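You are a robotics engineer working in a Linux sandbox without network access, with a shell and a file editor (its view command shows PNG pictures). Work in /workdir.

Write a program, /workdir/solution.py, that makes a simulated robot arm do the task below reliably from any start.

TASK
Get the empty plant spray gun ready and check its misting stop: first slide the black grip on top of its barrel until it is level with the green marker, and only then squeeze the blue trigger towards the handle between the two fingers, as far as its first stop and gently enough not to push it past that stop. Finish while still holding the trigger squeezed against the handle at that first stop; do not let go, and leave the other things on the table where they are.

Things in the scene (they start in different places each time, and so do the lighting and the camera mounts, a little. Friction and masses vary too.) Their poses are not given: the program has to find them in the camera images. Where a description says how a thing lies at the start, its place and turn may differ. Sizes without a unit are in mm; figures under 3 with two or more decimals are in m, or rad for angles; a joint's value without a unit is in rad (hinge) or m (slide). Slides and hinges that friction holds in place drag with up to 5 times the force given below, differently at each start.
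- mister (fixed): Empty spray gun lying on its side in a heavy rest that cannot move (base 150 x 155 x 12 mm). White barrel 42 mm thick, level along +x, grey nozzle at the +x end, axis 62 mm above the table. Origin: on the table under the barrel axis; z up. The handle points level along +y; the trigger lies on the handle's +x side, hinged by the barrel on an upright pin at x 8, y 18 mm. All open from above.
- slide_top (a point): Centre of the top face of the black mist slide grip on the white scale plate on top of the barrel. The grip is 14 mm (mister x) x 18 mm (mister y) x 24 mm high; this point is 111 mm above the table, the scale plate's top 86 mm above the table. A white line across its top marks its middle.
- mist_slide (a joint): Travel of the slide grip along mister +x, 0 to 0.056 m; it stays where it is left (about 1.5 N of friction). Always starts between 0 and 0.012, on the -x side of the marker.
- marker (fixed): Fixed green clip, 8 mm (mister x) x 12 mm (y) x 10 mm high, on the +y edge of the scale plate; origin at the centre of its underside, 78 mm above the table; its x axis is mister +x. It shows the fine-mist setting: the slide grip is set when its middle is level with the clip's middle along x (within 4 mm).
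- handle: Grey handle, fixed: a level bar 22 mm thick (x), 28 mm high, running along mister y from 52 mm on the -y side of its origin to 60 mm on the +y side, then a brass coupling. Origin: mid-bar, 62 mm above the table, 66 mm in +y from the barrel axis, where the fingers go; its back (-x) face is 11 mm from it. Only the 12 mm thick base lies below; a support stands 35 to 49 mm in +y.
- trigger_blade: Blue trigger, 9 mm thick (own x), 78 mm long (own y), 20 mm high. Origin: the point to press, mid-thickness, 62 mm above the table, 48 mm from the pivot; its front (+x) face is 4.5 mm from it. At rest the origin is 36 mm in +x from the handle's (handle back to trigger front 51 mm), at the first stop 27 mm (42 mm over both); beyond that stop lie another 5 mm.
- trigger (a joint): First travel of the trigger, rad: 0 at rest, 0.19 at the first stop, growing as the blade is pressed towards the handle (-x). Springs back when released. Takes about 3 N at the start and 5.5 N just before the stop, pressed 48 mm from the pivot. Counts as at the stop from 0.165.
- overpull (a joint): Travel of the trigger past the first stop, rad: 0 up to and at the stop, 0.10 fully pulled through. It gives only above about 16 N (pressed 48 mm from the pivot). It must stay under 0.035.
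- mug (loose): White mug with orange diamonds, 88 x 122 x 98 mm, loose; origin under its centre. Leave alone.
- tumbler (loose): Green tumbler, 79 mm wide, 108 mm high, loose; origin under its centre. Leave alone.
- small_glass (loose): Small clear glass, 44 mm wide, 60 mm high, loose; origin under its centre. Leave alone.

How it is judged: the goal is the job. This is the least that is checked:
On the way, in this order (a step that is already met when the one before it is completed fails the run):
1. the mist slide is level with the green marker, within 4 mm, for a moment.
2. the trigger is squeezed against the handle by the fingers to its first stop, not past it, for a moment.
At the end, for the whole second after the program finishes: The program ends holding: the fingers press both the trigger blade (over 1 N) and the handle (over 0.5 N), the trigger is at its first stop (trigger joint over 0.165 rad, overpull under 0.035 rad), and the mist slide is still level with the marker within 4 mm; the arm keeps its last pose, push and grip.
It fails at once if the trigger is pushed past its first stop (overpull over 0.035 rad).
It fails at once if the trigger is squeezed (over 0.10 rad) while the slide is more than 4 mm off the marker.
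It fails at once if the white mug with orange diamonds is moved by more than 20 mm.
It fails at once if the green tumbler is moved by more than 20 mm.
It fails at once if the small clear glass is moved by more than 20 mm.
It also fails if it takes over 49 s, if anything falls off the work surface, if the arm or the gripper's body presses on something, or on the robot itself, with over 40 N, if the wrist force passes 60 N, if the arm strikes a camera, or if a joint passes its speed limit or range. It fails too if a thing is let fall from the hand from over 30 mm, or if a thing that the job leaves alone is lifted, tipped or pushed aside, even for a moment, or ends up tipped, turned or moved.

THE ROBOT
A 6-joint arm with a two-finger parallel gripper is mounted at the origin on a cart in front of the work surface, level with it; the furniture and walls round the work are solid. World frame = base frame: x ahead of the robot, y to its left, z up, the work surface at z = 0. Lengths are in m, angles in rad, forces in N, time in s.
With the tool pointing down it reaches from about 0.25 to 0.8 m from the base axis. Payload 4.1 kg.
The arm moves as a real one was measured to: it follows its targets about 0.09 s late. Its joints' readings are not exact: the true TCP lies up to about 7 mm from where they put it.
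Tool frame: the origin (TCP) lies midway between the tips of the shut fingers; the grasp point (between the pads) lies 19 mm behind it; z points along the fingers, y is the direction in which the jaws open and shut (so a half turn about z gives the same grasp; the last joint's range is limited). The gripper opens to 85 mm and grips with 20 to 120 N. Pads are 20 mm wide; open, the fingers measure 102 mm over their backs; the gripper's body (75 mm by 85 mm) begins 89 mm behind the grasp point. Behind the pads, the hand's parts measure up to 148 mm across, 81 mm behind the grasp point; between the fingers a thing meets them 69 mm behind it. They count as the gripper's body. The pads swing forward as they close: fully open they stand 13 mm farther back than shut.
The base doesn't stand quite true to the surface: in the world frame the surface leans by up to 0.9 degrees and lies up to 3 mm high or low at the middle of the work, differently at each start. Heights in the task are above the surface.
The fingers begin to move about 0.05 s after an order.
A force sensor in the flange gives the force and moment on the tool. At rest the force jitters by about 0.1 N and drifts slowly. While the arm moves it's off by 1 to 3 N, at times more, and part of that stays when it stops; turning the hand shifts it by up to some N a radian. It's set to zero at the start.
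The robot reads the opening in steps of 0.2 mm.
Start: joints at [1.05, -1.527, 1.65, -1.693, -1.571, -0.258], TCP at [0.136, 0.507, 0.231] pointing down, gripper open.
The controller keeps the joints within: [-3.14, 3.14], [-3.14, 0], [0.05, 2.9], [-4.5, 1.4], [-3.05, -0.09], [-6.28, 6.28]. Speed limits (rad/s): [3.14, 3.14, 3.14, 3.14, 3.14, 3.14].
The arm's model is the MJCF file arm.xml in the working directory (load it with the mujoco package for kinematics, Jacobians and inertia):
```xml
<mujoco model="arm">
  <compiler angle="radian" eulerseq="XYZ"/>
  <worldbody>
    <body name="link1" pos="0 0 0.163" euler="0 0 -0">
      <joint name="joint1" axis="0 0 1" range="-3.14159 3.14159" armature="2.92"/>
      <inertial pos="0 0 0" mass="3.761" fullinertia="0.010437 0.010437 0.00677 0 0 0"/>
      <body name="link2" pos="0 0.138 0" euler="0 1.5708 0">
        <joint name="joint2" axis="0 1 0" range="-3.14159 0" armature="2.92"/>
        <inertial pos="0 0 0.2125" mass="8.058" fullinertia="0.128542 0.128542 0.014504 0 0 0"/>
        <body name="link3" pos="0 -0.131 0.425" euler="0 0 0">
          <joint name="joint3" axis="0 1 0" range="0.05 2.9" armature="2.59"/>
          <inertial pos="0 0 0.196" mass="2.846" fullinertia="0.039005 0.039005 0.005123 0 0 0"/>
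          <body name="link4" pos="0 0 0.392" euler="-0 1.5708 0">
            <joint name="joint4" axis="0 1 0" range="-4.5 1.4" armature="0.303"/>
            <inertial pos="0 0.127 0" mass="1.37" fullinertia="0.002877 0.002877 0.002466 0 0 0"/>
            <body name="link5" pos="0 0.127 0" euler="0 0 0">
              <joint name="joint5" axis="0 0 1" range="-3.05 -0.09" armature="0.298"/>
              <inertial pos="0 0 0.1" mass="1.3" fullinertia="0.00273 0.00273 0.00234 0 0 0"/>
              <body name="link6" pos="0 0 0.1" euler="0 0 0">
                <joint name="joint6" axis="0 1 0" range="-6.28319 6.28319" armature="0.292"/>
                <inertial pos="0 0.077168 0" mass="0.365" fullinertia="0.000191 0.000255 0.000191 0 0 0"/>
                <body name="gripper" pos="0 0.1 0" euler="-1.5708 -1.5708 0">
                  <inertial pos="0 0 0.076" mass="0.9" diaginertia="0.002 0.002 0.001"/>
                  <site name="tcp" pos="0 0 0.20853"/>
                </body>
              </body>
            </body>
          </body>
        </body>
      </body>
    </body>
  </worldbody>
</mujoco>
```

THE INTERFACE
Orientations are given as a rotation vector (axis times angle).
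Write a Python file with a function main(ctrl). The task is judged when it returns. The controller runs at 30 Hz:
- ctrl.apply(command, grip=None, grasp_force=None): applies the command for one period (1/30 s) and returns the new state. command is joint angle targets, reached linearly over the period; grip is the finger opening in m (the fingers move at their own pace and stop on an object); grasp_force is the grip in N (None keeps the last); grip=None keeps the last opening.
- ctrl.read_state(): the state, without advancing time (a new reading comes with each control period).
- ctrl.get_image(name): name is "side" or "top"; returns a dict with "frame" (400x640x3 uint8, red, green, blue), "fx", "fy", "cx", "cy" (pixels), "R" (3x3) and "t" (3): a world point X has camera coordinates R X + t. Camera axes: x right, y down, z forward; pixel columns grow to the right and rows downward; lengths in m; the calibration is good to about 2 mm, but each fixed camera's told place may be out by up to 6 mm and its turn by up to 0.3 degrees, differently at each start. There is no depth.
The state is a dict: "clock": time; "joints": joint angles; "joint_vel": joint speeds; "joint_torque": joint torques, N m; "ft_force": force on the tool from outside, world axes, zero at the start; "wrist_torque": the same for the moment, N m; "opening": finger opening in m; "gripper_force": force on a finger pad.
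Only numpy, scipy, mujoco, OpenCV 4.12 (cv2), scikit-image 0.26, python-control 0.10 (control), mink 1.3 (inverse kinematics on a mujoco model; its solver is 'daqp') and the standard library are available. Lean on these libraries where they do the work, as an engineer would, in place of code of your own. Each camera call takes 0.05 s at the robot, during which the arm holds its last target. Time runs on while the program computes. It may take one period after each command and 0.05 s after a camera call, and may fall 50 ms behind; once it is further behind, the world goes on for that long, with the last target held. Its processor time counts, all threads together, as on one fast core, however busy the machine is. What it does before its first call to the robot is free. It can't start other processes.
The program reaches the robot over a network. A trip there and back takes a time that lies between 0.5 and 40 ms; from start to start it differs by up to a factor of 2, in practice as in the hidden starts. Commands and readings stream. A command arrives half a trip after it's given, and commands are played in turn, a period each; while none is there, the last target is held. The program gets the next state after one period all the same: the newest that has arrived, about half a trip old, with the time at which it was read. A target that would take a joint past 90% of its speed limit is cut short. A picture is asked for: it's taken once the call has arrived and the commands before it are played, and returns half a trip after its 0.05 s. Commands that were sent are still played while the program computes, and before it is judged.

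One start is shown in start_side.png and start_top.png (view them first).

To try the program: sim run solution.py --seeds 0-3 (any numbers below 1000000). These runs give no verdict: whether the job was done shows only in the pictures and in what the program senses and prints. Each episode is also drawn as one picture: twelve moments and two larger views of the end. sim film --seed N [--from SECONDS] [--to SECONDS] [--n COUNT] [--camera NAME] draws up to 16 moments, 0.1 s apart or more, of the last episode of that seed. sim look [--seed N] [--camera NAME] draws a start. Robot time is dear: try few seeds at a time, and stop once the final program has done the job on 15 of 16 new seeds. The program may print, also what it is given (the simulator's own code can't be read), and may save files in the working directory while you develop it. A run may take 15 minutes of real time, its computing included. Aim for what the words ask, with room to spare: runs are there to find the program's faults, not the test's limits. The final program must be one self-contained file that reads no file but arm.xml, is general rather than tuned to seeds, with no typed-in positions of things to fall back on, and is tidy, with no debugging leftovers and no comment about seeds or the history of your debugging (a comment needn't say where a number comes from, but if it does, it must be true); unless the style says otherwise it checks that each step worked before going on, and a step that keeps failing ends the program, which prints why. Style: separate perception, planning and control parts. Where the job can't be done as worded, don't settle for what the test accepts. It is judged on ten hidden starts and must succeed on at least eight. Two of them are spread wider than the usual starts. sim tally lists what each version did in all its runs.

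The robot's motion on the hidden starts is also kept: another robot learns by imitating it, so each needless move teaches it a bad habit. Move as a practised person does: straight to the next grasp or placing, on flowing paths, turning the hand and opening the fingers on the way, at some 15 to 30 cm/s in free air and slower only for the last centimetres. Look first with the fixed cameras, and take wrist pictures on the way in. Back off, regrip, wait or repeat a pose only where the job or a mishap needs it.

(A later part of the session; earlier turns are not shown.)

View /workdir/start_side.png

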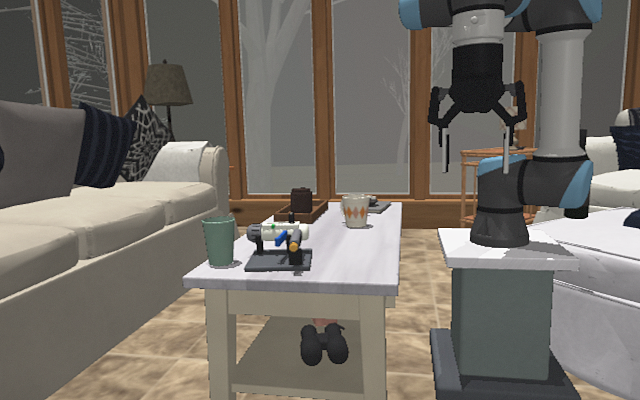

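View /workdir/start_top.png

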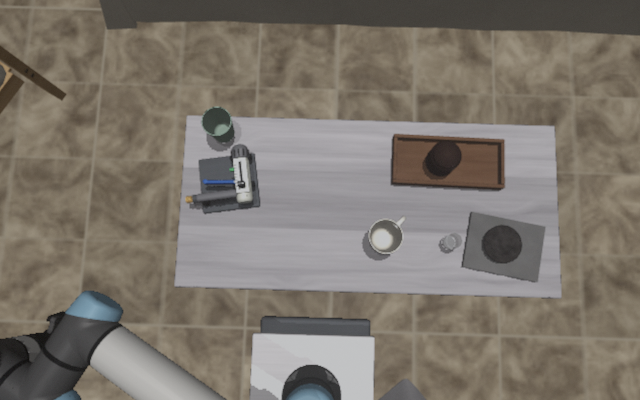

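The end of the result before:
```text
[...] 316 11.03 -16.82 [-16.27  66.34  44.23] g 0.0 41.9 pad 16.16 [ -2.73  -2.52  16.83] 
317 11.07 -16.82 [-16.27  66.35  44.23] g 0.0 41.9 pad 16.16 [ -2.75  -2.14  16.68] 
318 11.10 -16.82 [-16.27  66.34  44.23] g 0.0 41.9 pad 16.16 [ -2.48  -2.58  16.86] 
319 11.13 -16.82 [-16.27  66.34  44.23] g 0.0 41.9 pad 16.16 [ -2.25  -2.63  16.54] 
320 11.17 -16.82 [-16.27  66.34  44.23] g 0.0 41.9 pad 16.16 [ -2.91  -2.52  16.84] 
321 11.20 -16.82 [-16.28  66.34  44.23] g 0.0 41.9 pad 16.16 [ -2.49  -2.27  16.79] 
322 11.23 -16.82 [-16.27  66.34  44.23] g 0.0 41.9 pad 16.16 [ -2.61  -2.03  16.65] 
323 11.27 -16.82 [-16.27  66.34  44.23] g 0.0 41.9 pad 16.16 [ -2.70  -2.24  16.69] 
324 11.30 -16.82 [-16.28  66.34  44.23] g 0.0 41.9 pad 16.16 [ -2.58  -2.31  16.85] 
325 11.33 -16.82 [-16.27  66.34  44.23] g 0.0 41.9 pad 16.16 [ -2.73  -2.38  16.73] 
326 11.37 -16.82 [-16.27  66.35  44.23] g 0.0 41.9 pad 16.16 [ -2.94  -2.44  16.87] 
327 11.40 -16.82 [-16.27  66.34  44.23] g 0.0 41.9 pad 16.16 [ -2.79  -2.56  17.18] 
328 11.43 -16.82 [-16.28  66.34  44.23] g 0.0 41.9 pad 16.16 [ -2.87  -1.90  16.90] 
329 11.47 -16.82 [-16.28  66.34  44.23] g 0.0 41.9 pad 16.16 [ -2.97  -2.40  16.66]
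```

View /workdir/pics/film_13_0.png

```bash
cd /workdir; cat > ims.py <<'E'
import pickle,sys,numpy as np,cv2,solution as S
L=[]
for s in sys.argv[1:]:
    d=pickle.load(open(f'data/r{s}.pkl','rb'))
    g=S.locate_gun(S.View([i for i in d['im'] if i[1]=='top'][0][2]))
    for k,n,i in d['im'][1:]:
        u,v=S.View(i).project(g.to_world([.01,.02,.09])).astype(int)
        L.append(cv2.resize(i['frame'][v-40:v+40,u-40:u+40,::-1],None,fx=6,fy=6,interpolation=cv2.INTER_NEAREST));cv2.putText(L[-1],f'{s}:{k}',(5,20),0,.7,(0,0,255),2)
while len(L)%4:L.append(L[0]*0)
cv2.imwrite('pics/ims.png',np.vstack([np.hstack(L[k:k+4]) for k in range(0,len(L),4)]))
E
python ims.py 0
```

View /workdir/pics/ims.png

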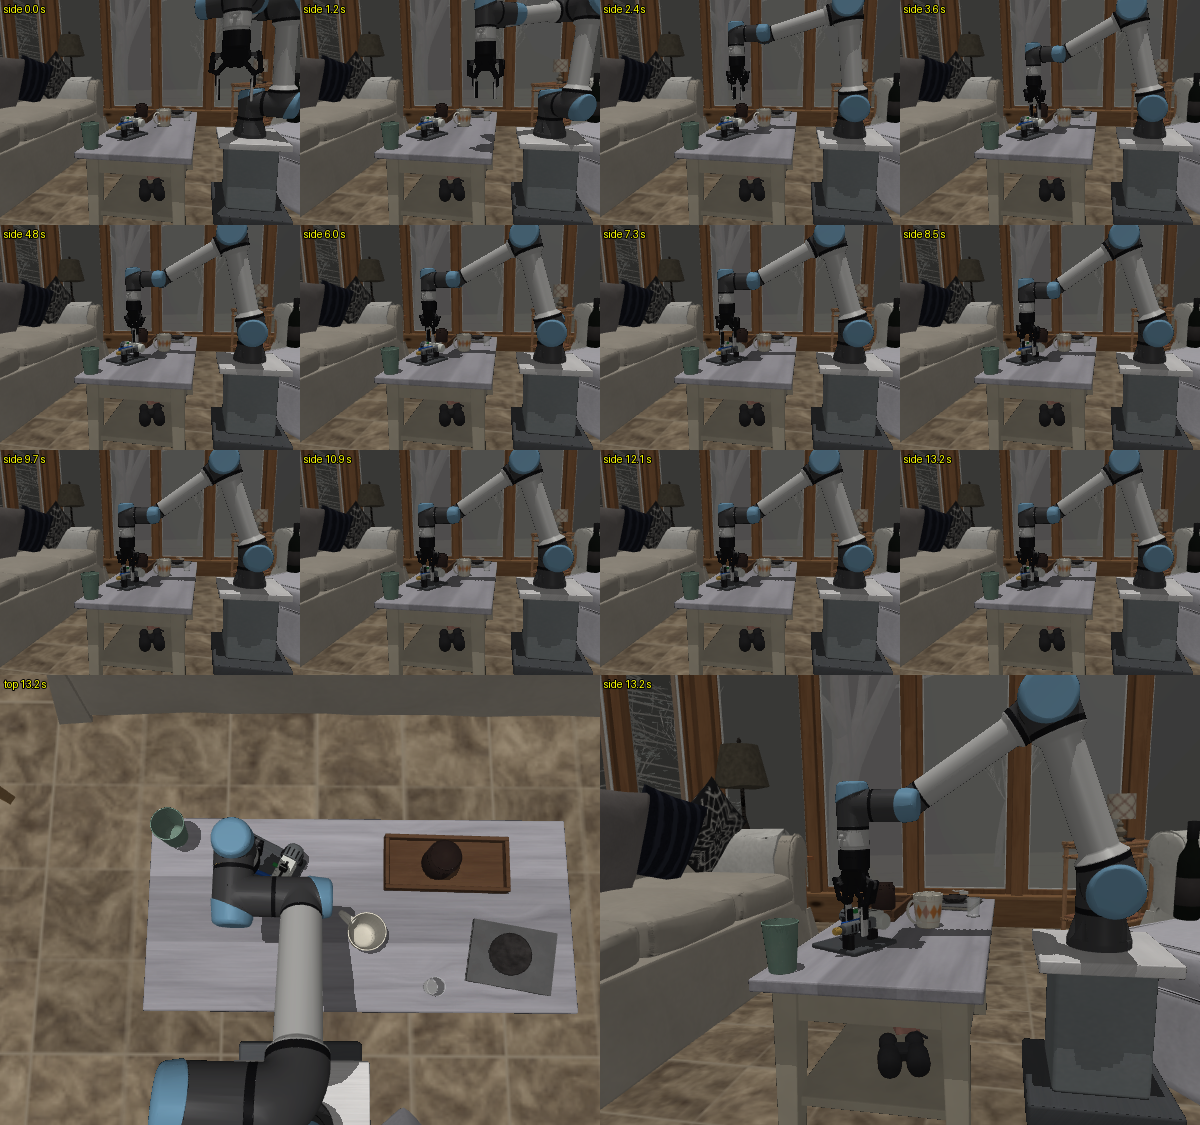

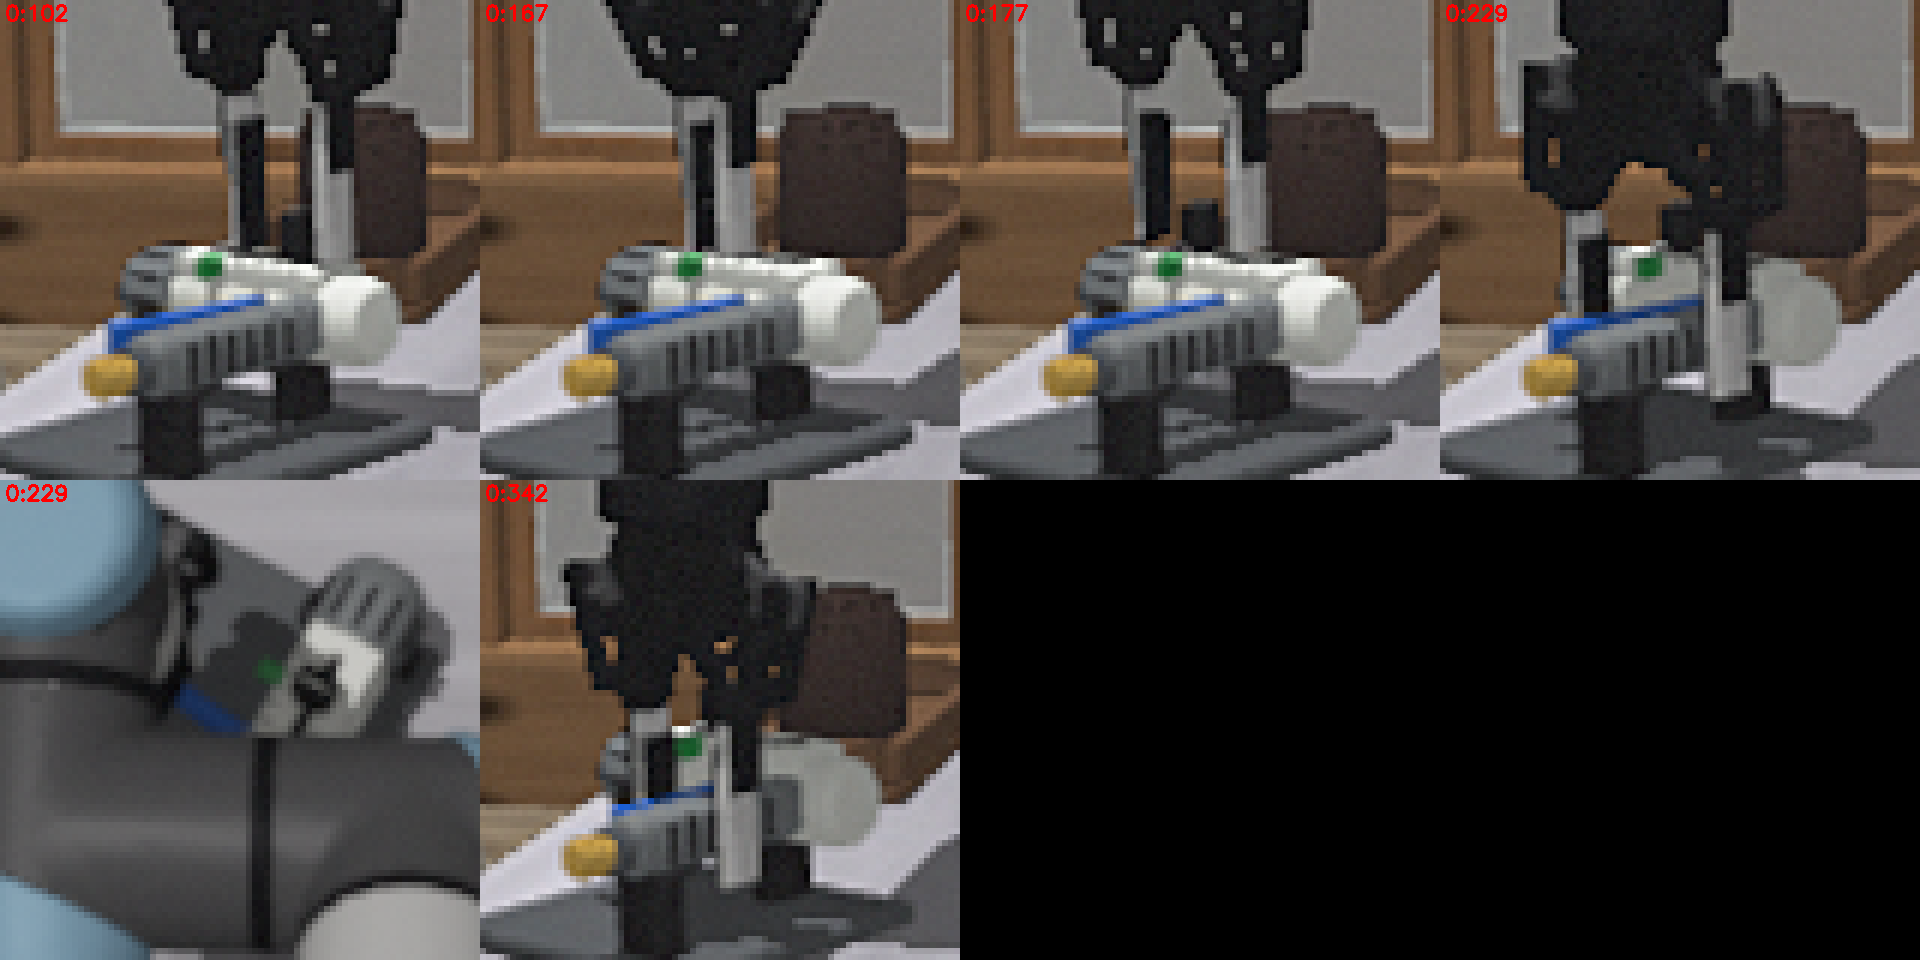

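```bash
cd /workdir; python - <<'E'
s=open('solution.py').read()
s=s[:s.index('def main(ctrl)')].rstrip('\n')+'\n'
s=s.replace('from dataclasses import','from collections import deque\nfrom dataclasses import')
s=s.replace('SLIDE_ZERO_MM = -8.0','MARKER_MIDDLE = np.array([0, 23, 83.5]) * MM\nSLIDE_ZERO_MM = -8.0')
s=s.replace('''    return gun


# ------------------------------------------------------------------ planning
''','''    return gun


def slide_past_marker(view, gun):
    """How far the slide stands beyond the marker in a side picture; None if they can't be made out."""
    marker = gun.to_world(MARKER_MIDDLE + (gun.marker_x, 0, 0))
    seen = green_middle(view, marker + 25 * MM * np.vstack([np.eye(3), -np.eye(3)]))
    if seen is None:
        return None
    camera_error = seen - view.project(marker)
    red, blue = view.rgb[..., 0], view.rgb[..., 2]
    black = (np.clip((85 - red) / 25, 0, 1) * np.clip((0.13 - (red - blue) / (red + blue + 10)) / 0.08, 0, 1))

    # Slide a window as wide as the grip looks along the barrel: black inside, not black beside it.
    sight = gun.from_world(view.eye) - (gun.marker_x, 0, 0)
    half_width = 7 + 8 * abs(sight[0] / sight[1])
    along = np.arange(-40, 40, 0.25)
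    strip = np.array([[(x, 0, z) for x in along] for z in (97, 100, 103, 106)]) * MM + (gun.marker_x, 0, 0)
    pixels = view.project(gun.to_world(strip)) + camera_error
    profile = ndimage.map_coordinates(black, [pixels[..., 1], pixels[..., 0]], order=1).mean(axis=0)
    shifts = np.arange(-12, 12, 0.25)
    beyond_edge = np.abs(along - shifts[:, None]) - half_width
    inside, beside = beyond_edge < 0, (beyond_edge >= 0) & (beyond_edge < 4)
    contrast = inside @ profile / inside.sum(axis=1) - beside @ profile / beside.sum(axis=1)
    if contrast.max() < 0.55:
        return None
    return shifts[contrast > 0.95 * contrast.max()].mean() * MM


# ------------------------------------------------------------------ planning
''')
a=s.index('SLIDE_WIDTH = 14');b=s.index('def hand_turn')
s=s[:a]+'''SLIDE_WIDTH = 14 * MM
SLIDE_TIP_HEIGHT = 97 * MM
SLIDE_APPROACH_OPENING = 54 * MM
HANDLE_APPROACH_OPENING = 76 * MM
HANDLE_BACK_X = -34 * MM
SHORT_OF_STOP_OPENING = 44.6 * MM
AT_STOP_OPENINGS = (40.5 * MM, 44.0 * MM)
SQUEEZE_POINT = np.array([HANDLE_BACK_X + SHORT_OF_STOP_OPENING / 2, 67 * MM, 43 * MM])


'''+s[b:]
s=s.replace('''        self.grip = self.state["opening"]
''','''        self.grip = self.state["opening"]
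        self.free_forces = deque([self.state["ft_force"]], maxlen=4)

    @property
    def contact_force(self):
        """Force on the hand, counted from the last readings with nothing on the pads."""
        return self.state["ft_force"] - np.median(self.free_forces, axis=0)

    def pad_forces(self, jaw_axis):
        """Forces on the front and the rear pad: the gripper gives their mean, the wrist their difference."""
        half_difference = self.contact_force @ jaw_axis / 2
        return self.state["gripper_force"] + half_difference, self.state["gripper_force"] - half_difference
''')
s=s.replace('''grip=self.grip, grasp_force=20)
''','''grip=self.grip, grasp_force=LEAST_GRASP_FORCE)
        if self.state["gripper_force"] < TOUCH_FORCE:
            self.free_forces.append(self.state["ft_force"])

    def close_yielding(self, amount):
        """Close the fingers by the amount for one period, while the hand gives way to the force on it."""
        self.grip -= amount
        if self.state["gripper_force"] >= TOUCH_FORCE:
            self.place = self.place + np.clip(YIELD_PER_NEWTON * self.contact_force, -0.4 * MM, 0.4 * MM)
        self.step()
''')
s=s.replace('''class Arm:''','''LEAST_GRASP_FORCE = 20.0
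TOUCH_FORCE = 0.25
YIELD_PER_NEWTON = 0.018 * MM
SQUEEZE_PER_NEWTON = 0.022 * MM
SLIDE_CLOSING_STEP = 1.8 * MM
SLIDE_TOLERANCE = 3 * MM
SLIDE_ATTEMPTS = 3
HOLD_TO_SPRING_RATIO = 1.7
HOLD_FORCE_RANGE = (7.5, 13.0)


def periods(seconds):
    return range(round(seconds / PERIOD))


class Arm:''')
s+='''

def feel_for_slide(arm, jaw_axis):
    """Close until a finger meets the slide; returns the TCP place that is centred on it, or None."""
    while arm.state["opening"] > SLIDE_WIDTH - 4 * MM and arm.grip > SLIDE_CLOSING_STEP:
        arm.close_yielding(SLIDE_CLOSING_STEP)
        pad, push = arm.state["gripper_force"], arm.contact_force @ jaw_axis
        gap = max(arm.state["opening"] + SLIDE_CLOSING_STEP / 2 - SLIDE_WIDTH, 0) / 2
        if pad >= TOUCH_FORCE and (abs(push) > pad or gap < 1 * MM):
            return arm.place + np.sign(push) * gap * jaw_axis
    return None


def carry_slide(arm, goal):
    """Take the slide to the goal, closing on it on the way; returns whether it arrived between the pads."""
    arm.follow(flowing_path([arm.place, goal], speed=0.08), grip=SLIDE_WIDTH - 1 * MM)
    for _ in periods(0.07):
        arm.step()
    return arm.state["gripper_force"] > 2 and abs(arm.state["opening"] - SLIDE_WIDTH) < 2 * MM


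def release_slide(arm):
    """Open the fingers until the side camera can see the slide between them."""
    arm.grip = HANDLE_APPROACH_OPENING
    for _ in periods(1.5):
        arm.step()
        if arm.state["opening"] > SLIDE_APPROACH_OPENING:
            return
    raise StepFailed("the fingers do not open")


def set_slide(arm, gun):
    """Bring the slide level with the marker; where it is felt also corrects the gun's place along the barrel."""
    barrel = gun.axes[:, 0]
    arm.follow(path_to_slide(arm.place, gun.to_world([gun.slide_x, 0, SLIDE_TIP_HEIGHT])),
               hand_turn(gun, arm.turn), SLIDE_APPROACH_OPENING)
    for _ in range(SLIDE_ATTEMPTS):
        felt = feel_for_slide(arm, barrel)
        if felt is None:
            trouble = "the fingers closed without meeting the slide"
            release_slide(arm)
            arm.follow(flowing_path([arm.place, arm.place - 4 * MM * UP], speed=0.05))
        else:
            gun.origin = gun.origin + (gun.from_world(felt)[0] - gun.slide_x) * barrel
            held = carry_slide(arm, felt + (gun.marker_x - gun.slide_x) * barrel)
            release_slide(arm)
            error = slide_past_marker(View(arm.ctrl.get_image("side")), gun)
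            if error is None and not held:
                raise StepFailed("the slide slipped from the fingers and is not to be seen at the marker")
            if error is None:
                print("Slide set by touch; the side camera cannot make it out.")
                return
            if abs(error) < SLIDE_TOLERANCE:
                print(f"Slide set: seen {error / MM:+.1f} mm from the marker.")
                return
            trouble = f"the slide stands {error / MM:+.1f} mm from the marker"
            gun.slide_x = gun.marker_x + error
        print(f"Not set yet: {trouble}.")
    raise StepFailed(trouble)


def take_up_trigger(arm, jaw_axis):
    """Close to just short of the first stop, one finger on the handle; returns the spring's force there."""
    for _ in periods(5):
        trigger, handle = arm.pad_forces(jaw_axis)
        left = arm.grip - SHORT_OF_STOP_OPENING
        if arm.state["opening"] < SHORT_OF_STOP_OPENING + 0.25 * MM and min(trigger, handle) > 1.5:
            return trigger
        force_room = HOLD_FORCE_RANGE[1] - max(trigger, handle)
        arm.close_yielding(max(min(1.5 * MM, left, 0.2 * left + 0.15 * MM, 0.15 * MM * force_room), 0))
    raise StepFailed("the fingers do not meet both the trigger and the handle")


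def press_to_stop(arm, jaw_axis, hold_force):
    """Close until the trigger bears steadily on its first stop with the given force."""
    steady = 0
    for _ in periods(6):
        trigger, handle = arm.pad_forces(jaw_axis)
        opening = arm.state["opening"]
        if opening < AT_STOP_OPENINGS[0]:
            raise StepFailed("no stop is felt where the trigger's first stop should be")
        at_stop = abs(trigger - hold_force) < 0.8 and handle > trigger / 2 and opening < AT_STOP_OPENINGS[1]
        steady = steady + 1 if at_stop else 0
        if steady == 6:
            print(f"Holding at the first stop: {opening / MM:.1f} mm open, "
                  f"{trigger:.1f} N on the trigger, {handle:.1f} N on the handle.")
            return
        arm.close_yielding(SQUEEZE_PER_NEWTON * (hold_force - trigger))
    raise StepFailed("the squeeze does not settle at the first stop")


def squeeze_trigger(arm, gun):
    """The spring's force shows the finger's leverage on the trigger, so the holding force is scaled to it."""
    barrel = gun.axes[:, 0]
    arm.follow(path_to_handle(arm.place, gun.to_world(SQUEEZE_POINT)))
    spring_force = take_up_trigger(arm, barrel)
    press_to_stop(arm, barrel, np.clip(HOLD_TO_SPRING_RATIO * spring_force, *HOLD_FORCE_RANGE))


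def main(ctrl):
    arm = Arm(ctrl)
    try:
        gun = locate_gun(View(ctrl.get_image("top")))
        set_slide(arm, gun)
        squeeze_trigger(arm, gun)
    except StepFailed as failure:
        print(f"Stopped: {failure}.")
'''
open('solution.py','w').write(s)
w=open('wrap.py').read()
w=w.replace("    finally:","""        a=Arm(p);a.grip=.076
        for _ in range(10):a.step()
        a.follow(flowing_path([a.place,a.place+.2*UP,a.place+[-.02,.02,.2],np.array([.2,.45,.25])],.4));p.get_image('top')
    finally:""")
open('wrap.py','w').write(w)
E
cat > audit.py <<'E'
import pickle,sys,numpy as np,solution as S,cv2
from solution import *
L=[]
for s in sys.argv[1:]:
    d=pickle.load(open(f'data/r{s}.pkl','rb'));T=[i for i in d['im'] if i[1]=='top']
    g=locate_gun(View(T[0][2]));v=View(T[-1][2]);m=g.marker_x*1e3
    fit=OutlineFit(v,level_patch(g,m-22,min(m+22,62),-12,12,86),["slide line","slide","slot"])
    def cost(x):
        a,b,c,e=fit.shares(g.origin[:2]/MM,g.yaw,x).T;return np.abs(fit.misfit(np.column_stack([a+e,b+c]))).sum()
    x=min(m+np.arange(-8,8,.1),key=cost)
    e=slide_past_marker(View([i for i in d['im'] if i[1]=='side'][0][2]),g)
    n=d['notes'][-1][0] if d['notes'] else len(d['log'])-30;st=[l[2] for l in d['log'][:n+30]]
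    k=max(i for i,q in enumerate(st) if q['gripper_force']==0);f0=np.median([q['ft_force'] for q in st[k-3:k+1]],0)
    F=np.array([q['gripper_force']+(q['ft_force']-f0)@g.axes[:,0]/2 for q in st[k:]]);O=np.array([q['opening'] for q in st[k:]])*1e3
    print(s,'yaw %.2f travel %.1f top err %.1f side %s  trig peak %.1f end %.1f, 0.6/1.2 mm earlier %.1f/%.1f'%(g.yaw,m-g.slide_x*1e3,x-m,None if e is None else round(e*1e3,1),F.max(),F[-5:].mean(),F[O>O[-1]+.55][-1],F[O>O[-1]+1.15][-1]))
    X,Y=np.meshgrid(np.arange(-30,70,.25),np.arange(40,-25,-.25));P=v.project(g.to_world(np.stack([X,Y,X*0+87],-1)*MM)).astype('f4')
    im=cv2.remap(T[-1][2]['frame'],P[...,0],P[...,1],cv2.INTER_CUBIC)[...,::-1].copy()
    for y in(-14,14):
        q=g.from_world(v.on_level(v.project(g.to_world([g.marker_x,y*MM,.111])),.087))*1e3;cv2.circle(im,(int((q[0]+30)*4),int((40-q[1])*4)),3,(0,0,255),-1)
    L.append(im)
while len(L)%4:L.append(L[0]*0)
cv2.imwrite('pics/audit.png',np.vstack([np.hstack(L[k:k+4]) for k in range(0,len(L),4)]))
E
sed -i "s/d\['im'\]\[1:\]/[i for i in d['im'] if i[1]=='side']/" ims.py
sh go.sh 1-4; python audit.py 1 2 3 4; python ims.py 1 2 3 4; python show.py 1 85 260
```

View /workdir/pics/ims.png

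View /workdir/pics/audit.png

```text
seed 1: ran (14.53 s, 0.1 s of it while the program computed)
  peaks (forces smoothed over 0.04 s; joint_speed as a share of its limit): {'wrist_N': 8.08, 'joint_speed': 0.38}
    Slide set: seen +0.1 mm from the marker.
    Holding at the first stop: 41.6 mm open, 8.7 N on the trigger, 8.7 N on the handle.
    HOLD t 9.3 pad 8.6..8.6 open 41.6..41.6 [ 1.6  2.7 -0.3]
seed 2: ran (14.43 s, 0.08 s of it while the program computed)
  peaks (forces smoothed over 0.04 s; joint_speed as a share of its limit): {'wrist_N': 9.57, 'joint_speed': 0.3}
    Slide set: seen -1.6 mm from the marker.
    Holding at the first stop: 42.1 mm open, 9.8 N on the trigger, 9.9 N on the handle.
    HOLD t 8.9 pad 9.9..9.9 open 42.1..42.1 [-0.5 -0.6  0. ]
seed 3: ran (13.1 s, 0.09 s of it while the program computed)
  peaks (forces smoothed over 0.04 s; joint_speed as a share of its limit): {'wrist_N': 13.79, 'joint_speed': 0.33}
    Slide set: seen -0.1 mm from the marker.
    Holding at the first stop: 42.6 mm open, 11.2 N on the trigger, 11.5 N on the handle.
    HOLD t 8.0 pad 11.4..11.4 open 42.6..42.6 [-1.   0.2 -0.7]
seed 4: ran (14.2 s, 0.12 s of it while the program computed)
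  peaks (forces smoothed over 0.04 s; joint_speed as a share of its limit): {'wrist_N': 9.33, 'joint_speed': 0.32}
    Slide set: seen -1.9 mm from the marker.
    Holding at the first stop: 42.2 mm open, 10.7 N on the trigger, 11.0 N on the handle.
    HOLD t 8.9 pad 10.8..10.9 open 42.2..42.2 [-0.  -0.   1.3]
seed 1 drawn, picture: /workdir/pics/film_17_1.png
seed 2 drawn, picture: /workdir/pics/film_17_2.png
seed 3 drawn, picture: /workdir/pics/film_17_3.png
seed 4 drawn, picture: /workdir/pics/film_17_4.png
4 run
1 yaw 0.45 travel 26.3 top err -0.4 side 0.1  trig peak 8.8 end 8.7, 0.6/1.2 mm earlier 5.8/5.8
2 yaw -0.42 travel 35.5 top err 0.2 side -1.5  trig peak 9.9 end 9.8, 0.6/1.2 mm earlier 6.4/6.3
3 yaw 0.08 travel 18.9 top err -0.9 side -0.1  trig peak 11.3 end 11.1, 0.6/1.2 mm earlier 7.8/7.4
4 yaw -0.43 travel 28.4 top err -0.5 side -1.8  trig peak 12.3 end 10.8, 0.6/1.2 mm earlier 7.5/7.1
85 3.02 -1.00 [ -1.20   0.12 101.51] g 54.0 54.1 pad 0.00 [  3.08   1.10  -0.01] 
86 3.06 -1.00 [ -1.21   0.12  99.56] g 54.0 54.1 pad 0.00 [  3.01   1.45  -0.34] 
87 3.09 -1.00 [ -1.17   0.10  98.27] g 54.0 54.1 pad 0.00 [  2.77   2.32  -0.76] 
88 3.12 -1.00 [ -1.14   0.08  97.52] g 52.2 54.1 pad 0.00 [  2.75   1.92  -0.09] 
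89 3.16 -1.00 [ -1.13   0.08  97.12] g 50.4 54.1 pad 0.00 [  3.08   1.69  -0.28] 
90 3.19 -1.00 [ -1.09   0.05  96.99] g 48.6 52.4 pad 0.00 [  3.05   1.77  -0.21] 
91 3.23 -1.00 [ -1.05   0.04  96.95] g 46.8 50.7 pad 0.00 [  3.19   1.67   0.10] 
92 3.26 -1.00 [ -1.03   0.02  96.96] g 45.0 48.8 pad 0.00 [  3.25   1.79   0.28] 
93 3.29 -1.00 [ -1.02   0.01  96.97] g 43.2 47.0 pad 0.00 [  3.53   2.07  -0.05] 
94 3.33 -1.00 [ -1.01   0.01  96.98] g 41.4 45.3 pad 0.00 [  2.93   1.98   0.34] 
95 3.36 -1.00 [ -1.00   0.00  96.99] g 39.6 43.4 pad 0.00 [  2.83   2.28   0.03] 
96 3.39 -1.00 [ -1.00  -0.00  96.99] g 37.8 41.6 pad 0.00 [  2.91   2.02   0.10] 
97 3.42 -1.00 [ -1.00  -0.00  96.99] g 36.0 39.9 pad 0.00 [  3.08   2.20   0.21] 
98 3.46 -1.00 [ -1.00   0.00  97.00] g 34.2 38.0 pad 0.00 [  2.76   1.64   0.31] 
99 3.49 -1.00 [ -1.00  -0.00  97.00] g 32.4 36.2 pad 0.00 [  3.02   1.82   0.13] 
100 3.52 -1.00 [ -1.00  -0.00  97.00] g 30.6 34.5 pad 0.00 [  2.94   1.72   0.43] 
101 3.56 -1.00 [ -1.00  -0.00  96.99] g 28.8 32.6 pad 0.00 [  3.01   1.71   0.18] 
102 3.59 -1.00 [ -1.01   0.00  96.99] g 27.0 30.8 pad 0.00 [  3.10   2.07   0.03] 
103 3.62 -1.00 [ -1.00  -0.00  97.00] g 25.2 29.1 pad 0.00 [  2.98   1.89   0.27] 
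104 3.66 -1.00 [ -1.00  -0.00  97.00] g 23.4 27.2 pad 0.00 [  2.78   1.83  -0.08] 
105 3.69 -1.00 [ -1.00  -0.00  97.00] g 21.6 25.5 pad 0.00 [  2.93   1.78   0.23] 
106 3.73 -1.00 [ -1.00  -0.00  97.00] g 19.8 23.7 pad 0.00 [  3.11   1.90   0.19] 
107 3.76 -1.00 [ -1.00   0.00  97.00] g 18.0 21.8 pad 0.00 [  2.74   1.77  -0.13] 
108 3.79 -1.00 [ -1.00   0.00  97.00] g 16.2 20.1 pad 0.00 [  3.12   2.17   0.05] 
109 3.83 -1.00 [ -0.99   0.01  97.00] g 14.4 18.3 pad 0.69 [  4.31   1.93   0.06] 
110 3.86 -0.90 [ -0.66  -0.00  97.14] g 14.4 16.6 pad 2.98 [  9.08   1.63  -3.22] 
111 3.89 -0.50 [ -0.52   0.01  97.15] g 14.4 14.7 pad 2.99 [  8.89   1.25  -1.98] 
112 3.92 0.39 [ -0.41   0.06  97.14] g 14.3 14.5 pad 2.79 [  8.25   1.31  -1.79] 
113 3.96 1.81 [ -0.21   0.06  97.12] g 14.2 14.4 pad 1.69 [  5.73   2.14  -1.01] 
114 3.99 3.77 [  0.19   0.05  97.07] g 14.1 14.4 pad 0.00 [  1.59   2.02   0.22] 
115 4.03 6.16 [  0.88   0.05  97.01] g 13.9 14.2 pad 3.06 [ -5.13   3.74   5.84] 
116 4.06 8.78 [  2.14   0.05  96.95] g 13.8 14.2 pad 3.10 [ -3.63   3.60   4.40] 
117 4.09 11.44 [  4.01   0.05  96.97] g 13.6 14.0 pad 3.11 [ -3.76   3.59   2.98] 
118 4.12 14.11 [  6.28   0.05  96.97] g 13.4 13.9 pad 3.13 [ -4.24   2.84   3.36] 
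119 4.16 16.78 [  8.77   0.05  96.97] g 13.3 13.7 pad 4.69 [ -3.70   3.29   3.92] 
120 4.19 19.44 [ 11.38   0.05  96.98] g 13.2 13.5 pad 6.48 [ -4.25   2.95   3.71] 
121 4.22 21.97 [ 14.02   0.05  96.98] g 13.1 13.5 pad 8.11 [ -3.63   3.00   3.20] 
122 4.26 24.16 [ 16.67   0.06  96.98] g 13.0 13.4 pad 9.47 [ -3.83   2.70   4.21] 
123 4.29 25.83 [ 19.24   0.07  96.97] g 13.0 13.4 pad 10.49 [ -3.32   3.98   4.36] 
124 4.33 26.98 [ 21.60   0.07  96.97] g 13.0 13.2 pad 11.09 [ -3.53   3.72   4.19] 
125 4.36 27.60 [ 23.61   0.07  96.96] g 13.0 13.2 pad 11.25 [ -2.91   3.78   4.34] 
126 4.39 27.81 [ 25.17   0.07  96.97] g 13.0 13.2 pad 11.27 [ -3.53   3.71   4.59] 
127 4.42 27.84 [ 26.26   0.07  97.02] g 13.0 13.2 pad 11.33 [ -3.54   2.94   5.38] 
128 4.46 27.84 [ 26.91   0.06  97.01] g 13.0 13.2 pad 11.32 [ -3.60   3.22   5.42] 
129 4.49 27.84 [ 27.25   0.06  97.01] g 13.0 13.2 pad 11.33 [ -3.38   3.42   5.02] 
130 4.53 27.84 [ 27.40   0.06  97.02] g 76.0 13.2 pad 11.33 [ -3.18   3.04   4.94] 
131 4.56 27.84 [ 27.43   0.05  97.03] g 76.0 13.2 pad 11.32 [ -3.63   3.24   4.77] 
132 4.59 27.84 [ 27.58   0.05  96.99] g 76.0 16.7 pad 0.00 [  1.81   1.50  -0.74] 
133 4.62 27.84 [ 27.78   0.02  97.02] g 76.0 21.6 pad 0.00 [  2.35   1.25  -0.07] 
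134 4.66 27.84 [ 27.83   0.00  97.02] g 76.0 26.7 pad 0.00 [  2.05   1.31  -0.37] 
135 4.69 27.84 [ 27.83  -0.00  97.01] g 76.0 31.6 pad 0.00 [  1.87   1.45  -0.10] 
136 4.72 27.84 [ 27.84  -0.00  97.01] g 76.0 36.7 pad 0.00 [  2.08   1.43  -0.06] 
137 4.76 27.84 [ 27.84   0.00  97.00] g 76.0 41.6 pad 0.00 [  2.26   1.27  -0.11] 
138 4.79 27.84 [ 27.84  -0.00  97.00] g 76.0 46.6 pad 0.00 [  2.02   1.67   0.13] 
139 4.83 27.84 [ 27.83   0.00  97.00] g 76.0 51.7 pad 0.00 [  2.28   1.66  -0.14] 
140 4.86 27.84 [ 27.84   0.00  97.00] g 76.0 56.6 pad 0.00 [  2.02   1.69   0.02] 
141 4.96 27.84 [ 27.84  -0.00  97.00] g 76.0 71.7 pad 0.00 [  1.75   1.69   0.06] side
142 4.99 27.84 [ 27.83   0.00  97.01] g 76.0 75.4 pad 0.00 [  1.74   1.35  -0.04] 
143 5.03 27.82 [ 27.81   0.02  97.08] g 76.0 75.9 pad 0.00 [  2.01   1.58  -0.22] 
144 5.06 27.78 [ 27.78   0.04  97.31] g 76.0 76.0 pad 0.00 [  2.14   1.75  -0.09] 
145 5.09 27.66 [ 27.74   0.07  97.89] g 76.0 76.0 pad 0.00 [  2.10   1.73  -0.35] 
146 5.12 27.39 [ 27.66   0.16  98.99] g 76.0 76.0 pad 0.00 [  2.89   1.42  -0.32] 
147 5.16 26.89 [ 27.52   0.33 100.78] g 76.0 76.0 pad 0.00 [  2.59   1.22  -0.81] 
148 5.19 26.11 [ 27.30   0.67 103.40] g 76.0 76.0 pad 0.00 [  2.91   1.26  -0.40] 
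149 5.22 24.99 [ 26.96   1.30 106.82] g 76.0 76.0 pad 0.00 [  3.67   1.85  -0.95] 
150 5.26 23.50 [ 26.41   2.32 110.83] g 76.0 76.0 pad 0.00 [  3.35   1.90  -1.74] 
151 5.29 21.63 [ 25.61   3.85 115.16] g 76.0 76.0 pad 0.00 [  2.33   0.65  -0.45] 
152 5.33 19.37 [ 24.49   5.97 119.48] g 76.0 76.0 pad 0.00 [  2.56   1.13   0.59] 
153 5.36 16.71 [ 23.01   8.74 123.49] g 76.0 76.0 pad 0.00 [  2.99   0.00   0.28] 
154 5.39 13.70 [ 21.09  12.25 126.89] g 76.0 76.0 pad 0.00 [  2.74   0.72  -0.31] 
155 5.42 10.43 [ 18.84  16.42 129.72] g 76.0 76.0 pad 0.00 [  3.03   0.45  -0.31] 
156 5.46 7.00 [ 16.20  21.27 131.83] g 76.0 76.0 pad 0.00 [  3.45   0.72   0.51] 
157 5.49 3.62 [ 13.23  26.71 133.22] g 76.0 76.0 pad 0.00 [  3.71   0.89   0.38] 
158 5.53 0.48 [ 10.04  32.54 133.90] g 76.0 76.0 pad 0.00 [  3.76   0.86   1.40] 
159 5.56 -2.28 [  6.76  38.54 133.92] g 76.0 76.0 pad 0.00 [  3.95   0.93   1.23] 
160 5.59 -4.57 [  3.53  44.40 133.28] g 76.0 76.0 pad 0.00 [  3.02   2.70   0.31] 
161 5.62 -6.33 [  0.57  49.82 132.06] g 76.0 76.0 pad 0.00 [  2.15   2.83   0.76] 
162 5.66 -7.58 [ -2.06  54.57 130.27] g 76.0 76.0 pad 0.00 [  2.73   2.50   0.69] 
163 5.69 -8.37 [ -4.22  58.52 127.98] g 76.0 76.0 pad 0.00 [  2.16   2.34   0.35] 
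164 5.72 -8.83 [ -5.91  61.57 125.17] g 76.0 76.0 pad 0.00 [  2.42   2.79   0.68] 
165 5.76 -9.05 [ -7.11  63.78 121.83] g 76.0 76.0 pad 0.00 [  2.46   2.68   0.68] 
166 5.79 -9.12 [ -7.89  65.25 117.90] g 76.0 76.0 pad 0.00 [  2.47   2.35   0.58] 
167 5.83 -9.12 [ -8.37  66.12 113.22] g 76.0 76.0 pad 0.00 [  2.38   2.12   0.91] 
168 5.86 -9.12 [ -8.61  66.59 107.91] g 76.0 76.0 pad 0.00 [  2.61   1.61   1.03] 
169 5.89 -9.12 [ -8.72  66.79 101.92] g 76.0 76.0 pad 0.00 [  2.59   2.40   0.19] 
170 5.92 -9.12 [ -8.78  66.87  95.38] g 76.0 76.0 pad 0.00 [  2.40   2.92  -0.28] 
171 5.96 -9.12 [ -8.86  66.91  88.52] g 76.0 76.0 pad 0.00 [  1.93   1.98  -0.37] 
172 5.99 -9.12 [ -8.95  66.95  81.63] g 76.0 76.0 pad 0.00 [  1.24   1.74   0.18] 
173 6.03 -9.12 [ -9.04  66.99  74.99] g 76.0 76.0 pad 0.00 [  3.05   1.23  -0.40] 
174 6.06 -9.12 [ -9.12  67.01  68.79] g 76.0 76.0 pad 0.00 [  3.23   1.09   0.12] 
175 6.09 -9.12 [ -9.20  67.04  63.16] g 76.0 76.0 pad 0.00 [  3.24   2.23  -0.65] 
176 6.12 -9.12 [ -9.25  67.06  58.20] g 76.0 76.0 pad 0.00 [  3.09   2.19  -0.76] 
177 6.16 -9.12 [ -9.29  67.08  53.91] g 76.0 76.0 pad 0.00 [  3.24   1.83  -1.09] 
178 6.19 -9.12 [ -9.33  67.09  50.37] g 76.0 76.0 pad 0.00 [  2.95   2.42  -0.92] 
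179 6.22 -9.12 [ -9.36  67.10  47.59] g 76.0 76.0 pad 0.00 [  3.04   2.57  -0.43] 
180 6.26 -9.12 [ -9.38  67.11  45.57] g 76.0 76.0 pad 0.00 [  2.81   2.54  -0.40] 
181 6.29 -9.12 [ -9.29  67.06  44.36] g 76.0 76.0 pad 0.00 [  2.84   2.23  -0.60] 
182 6.33 -9.12 [ -9.29  67.07  43.56] g 74.5 76.0 pad 0.00 [  2.61   2.19  -0.63] 
183 6.36 -9.12 [ -9.28  67.06  43.15] g 73.0 76.0 pad 0.00 [  2.69   2.23  -0.36] 
184 6.39 -9.12 [ -9.24  67.05  43.00] g 71.5 74.7 pad 0.00 [  2.30   2.16   0.15] 
185 6.42 -9.12 [ -9.20  67.03  42.96] g 70.0 73.2 pad 0.00 [  2.84   2.18   0.26] 
186 6.46 -9.12 [ -9.17  67.01  42.96] g 68.5 71.7 pad 0.00 [  2.09   2.37   0.21] 
187 6.49 -9.12 [ -9.15  67.01  42.96] g 67.0 70.1 pad 0.00 [  2.33   2.09  -0.20] 
188 6.53 -9.12 [ -9.14  67.01  42.98] g 65.5 68.6 pad 0.00 [  2.56   1.61  -0.00] 
189 6.56 -9.12 [ -9.13  67.00  42.99] g 64.0 67.3 pad 0.00 [  2.61   1.53   0.04] 
190 6.59 -9.12 [ -9.13  67.00  42.99] g 62.5 65.7 pad 0.00 [  2.68   1.99  -0.06] 
191 6.62 -9.12 [ -9.12  67.00  42.99] g 61.0 64.2 pad 0.21 [  3.20   2.47   0.36] 
192 6.66 -9.12 [ -8.93  67.03  43.09] g 59.5 62.7 pad 1.14 [  4.93   3.21   1.41] 
193 6.69 -9.08 [ -8.78  67.05  43.19] g 58.0 61.2 pad 1.20 [  5.23   3.28   2.76] 
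194 6.72 -9.04 [ -8.70  67.03  43.26] g 56.5 59.7 pad 1.25 [  5.14   2.71   2.85] 
195 6.76 -8.99 [ -8.64  67.02  43.32] g 55.0 58.1 pad 1.30 [  5.25   3.03   2.80] 
196 6.79 -8.95 [ -8.59  67.02  43.37] g 53.5 56.8 pad 1.35 [  5.74   2.63   2.65] 
197 6.83 -8.89 [ -8.52  67.04  43.43] g 52.0 55.3 pad 1.40 [  5.51   2.93   3.23] 
198 6.86 -8.84 [ -8.46  67.05  43.50] g 50.5 53.7 pad 1.45 [  5.98   3.20   2.96] 
199 6.89 -8.78 [ -8.38  67.06  43.57] g 49.2 52.2 pad 1.50 [  5.55   2.71   3.16] 
200 6.92 -8.73 [ -8.31  67.08  43.64] g 48.1 50.7 pad 1.56 [  6.14   3.25   3.44] 
201 6.96 -8.67 [ -8.24  67.09  43.71] g 47.3 49.3 pad 1.61 [  6.17   3.15   3.41] 
202 6.99 -8.61 [ -8.17  67.11  43.77] g 46.6 48.3 pad 1.65 [  6.41   2.81   3.33] 
203 7.03 -8.54 [ -8.09  67.14  43.85] g 46.0 47.3 pad 1.69 [  6.19   3.08   4.08] 
204 7.06 -8.48 [ -8.02  67.15  43.92] g 45.6 46.6 pad 1.73 [  6.49   2.74   3.49] 
205 7.09 -8.41 [ -7.95  67.16  43.99] g 45.2 46.1 pad 1.79 [  6.53   2.20   3.39] 
206 7.12 -8.34 [ -7.87  67.17  44.07] g 45.0 45.6 pad 2.12 [  6.41   2.39   3.75] 
207 7.16 -8.27 [ -7.91  67.17  44.11] g 44.7 45.3 pad 3.70 [  4.00   2.60   4.44] 
208 7.19 -8.25 [ -7.97  67.18  44.15] g 44.6 45.1 pad 4.76 [  1.99   2.81   5.91] 
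209 7.22 -8.26 [ -8.02  67.19  44.19] g 44.6 45.0 pad 5.49 [  1.27   2.19   6.17] 
210 7.26 -8.28 [ -8.07  67.20  44.22] g 44.6 44.8 pad 5.71 [  0.86   2.13   5.29] 
211 7.29 -8.32 [ -8.10  67.20  44.25] g 44.5 44.8 pad 5.20 [  1.96   1.28   2.84] 
212 7.33 -8.33 [ -8.13  67.22  44.28] g 44.5 44.6 pad 4.73 [  3.01   0.92   0.45] 
213 7.36 -8.32 [ -8.18  67.23  44.30] g 44.4 44.6 pad 4.73 [  2.57   1.12   0.70] 
214 7.39 -8.33 [ -8.21  67.23  44.33] g 44.3 44.6 pad 4.72 [  2.71   1.03   0.28] 
215 7.42 -8.33 [ -8.23  67.22  44.35] g 44.2 44.4 pad 4.79 [  2.48   1.03  -0.26] 
216 7.46 -8.33 [ -8.26  67.21  44.35] g 44.2 44.4 pad 5.00 [  2.44   0.92   0.59] 
217 7.49 -8.33 [ -8.28  67.20  44.36] g 44.1 44.3 pad 5.24 [  2.02   1.29   0.64] 
218 7.53 -8.35 [ -8.30  67.19  44.37] g 44.0 44.3 pad 5.49 [  1.53   1.62   1.10] 
219 7.56 -8.37 [ -8.33  67.17  44.38] g 43.9 44.3 pad 5.68 [  1.27   1.29   1.65] 
220 7.59 -8.39 [ -8.36  67.16  44.38] g 43.9 44.1 pad 5.83 [  0.91   1.39   1.74] 
221 7.62 -8.42 [ -8.39  67.16  44.40] g 43.8 44.1 pad 5.90 [  1.32   1.66   1.55] 
222 7.66 -8.45 [ -8.42  67.17  44.41] g 43.7 43.9 pad 5.92 [  0.55   1.60   1.70] 
223 7.69 -8.49 [ -8.46  67.16  44.43] g 43.7 43.9 pad 5.90 [  1.00   1.29   0.76] 
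224 7.72 -8.52 [ -8.49  67.17  44.44] g 43.6 43.8 pad 5.86 [  1.51   1.15   0.49] 
225 7.76 -8.54 [ -8.53  67.17  44.45] g 43.5 43.8 pad 5.85 [  1.35   0.97   0.33] 
226 7.79 -8.56 [ -8.56  67.17  44.46] g 43.5 43.8 pad 5.88 [  1.25   1.15   0.44] 
227 7.83 -8.59 [ -8.60  67.17  44.47] g 43.4 43.6 pad 5.93 [  1.68   1.60   0.86] 
228 7.86 -8.61 [ -8.62  67.16  44.48] g 43.3 43.6 pad 6.02 [  1.46   1.17   0.69] 
229 7.89 -8.63 [ -8.65  67.16  44.49] g 43.3 43.6 pad 6.09 [  1.23   1.33   0.87] 
230 7.92 -8.65 [ -8.68  67.17  44.49] g 43.2 43.4 pad 6.14 [  1.00   1.57   0.85] 
231 7.96 -8.68 [ -8.71  67.16  44.50] g 43.2 43.4 pad 6.18 [  1.00   1.40   0.54] 
232 7.99 -8.71 [ -8.73  67.16  44.51] g 43.1 43.3 pad 6.21 [  1.48   1.55   1.21] 
233 8.03 -8.74 [ -8.76  67.16  44.52] g 43.0 43.3 pad 6.23 [  1.07   1.91   0.67] 
234 8.06 -8.77 [ -8.80  67.16  44.53] g 43.0 43.3 pad 6.24 [  0.99   1.99   1.12] 
235 8.09 -8.80 [ -8.82  67.16  44.54] g 42.9 43.1 pad 6.23 [  1.17   1.54   0.96] 
236 8.12 -8.82 [ -8.86  67.17  44.55] g 42.9 43.1 pad 6.23 [  1.65   1.39   0.59] 
237 8.16 -8.84 [ -8.89  67.16  44.57] g 42.8 43.1 pad 6.22 [  1.81   1.76   0.19] 
238 8.19 -8.86 [ -8.92  67.17  44.57] g 42.7 42.9 pad 6.23 [  1.48   1.93   0.19] 
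239 8.22 -8.88 [ -8.94  67.17  44.58] g 42.7 42.9 pad 6.26 [  1.05   1.51   0.60] 
240 8.26 -8.91 [ -8.97  67.17  44.58] g 42.6 42.9 pad 6.32 [  1.21   1.51   0.42] 
241 8.29 -8.93 [ -8.99  67.17  44.59] g 42.6 42.8 pad 6.38 [  1.20   1.90   0.72] 
242 8.32 -8.96 [ -9.02  67.16  44.60] g 42.5 42.8 pad 6.42 [  1.34   1.80   0.75] 
243 8.36 -8.99 [ -9.04  67.16  44.61] g 42.5 42.8 pad 6.44 [  1.27   1.32   0.49] 
244 8.39 -9.01 [ -9.07  67.16  44.62] g 42.4 42.6 pad 6.45 [  1.20   1.46   0.56] 
245 8.43 -9.04 [ -9.10  67.17  44.62] g 42.4 42.6 pad 6.45 [  0.92   1.50   0.32] 
246 8.46 -9.07 [ -9.13  67.16  44.63] g 42.3 42.6 pad 6.46 [  1.04   1.78   0.58] 
247 8.49 -9.10 [ -9.15  67.16  44.65] g 42.2 42.4 pad 6.47 [  1.57   1.79   0.33] 
248 8.53 -9.12 [ -9.18  67.16  44.65] g 42.2 42.4 pad 6.49 [  1.24   1.95   0.29] 
249 8.56 -9.14 [ -9.21  67.16  44.66] g 42.1 42.4 pad 6.50 [  0.96   1.56   0.39] 
250 8.59 -9.18 [ -9.23  67.16  44.66] g 42.1 42.2 pad 6.51 [  1.33   1.77   0.45] 
251 8.62 -9.20 [ -9.26  67.16  44.67] g 42.0 42.2 pad 6.54 [  1.37   1.39   0.58] 
252 8.66 -9.22 [ -9.29  67.16  44.67] g 42.0 42.2 pad 6.56 [  0.97   1.87   0.45] 
253 8.69 -9.25 [ -9.31  67.17  44.69] g 41.9 42.2 pad 6.56 [  1.03   1.86   0.50] 
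254 8.72 -9.28 [ -9.34  67.17  44.69] g 41.9 42.1 pad 6.56 [  1.42   2.01   0.37] 
255 8.76 -9.31 [ -9.36  67.16  44.70] g 41.8 42.1 pad 6.57 [  1.31   1.97   0.66] 
256 8.79 -9.33 [ -9.39  67.17  44.70] g 41.8 42.1 pad 6.57 [  1.42   2.22   0.45] 
257 8.82 -9.35 [ -9.42  67.17  44.71] g 41.7 41.9 pad 6.57 [  1.11   1.85   0.44] 
258 8.86 -9.38 [ -9.44  67.17  44.72] g 41.7 41.9 pad 6.57 [  1.07   1.87   0.13] 
259 8.89 -9.41 [ -9.46  67.17  44.73] g 41.6 41.9 pad 6.57 [  1.34   1.45   0.33]
```

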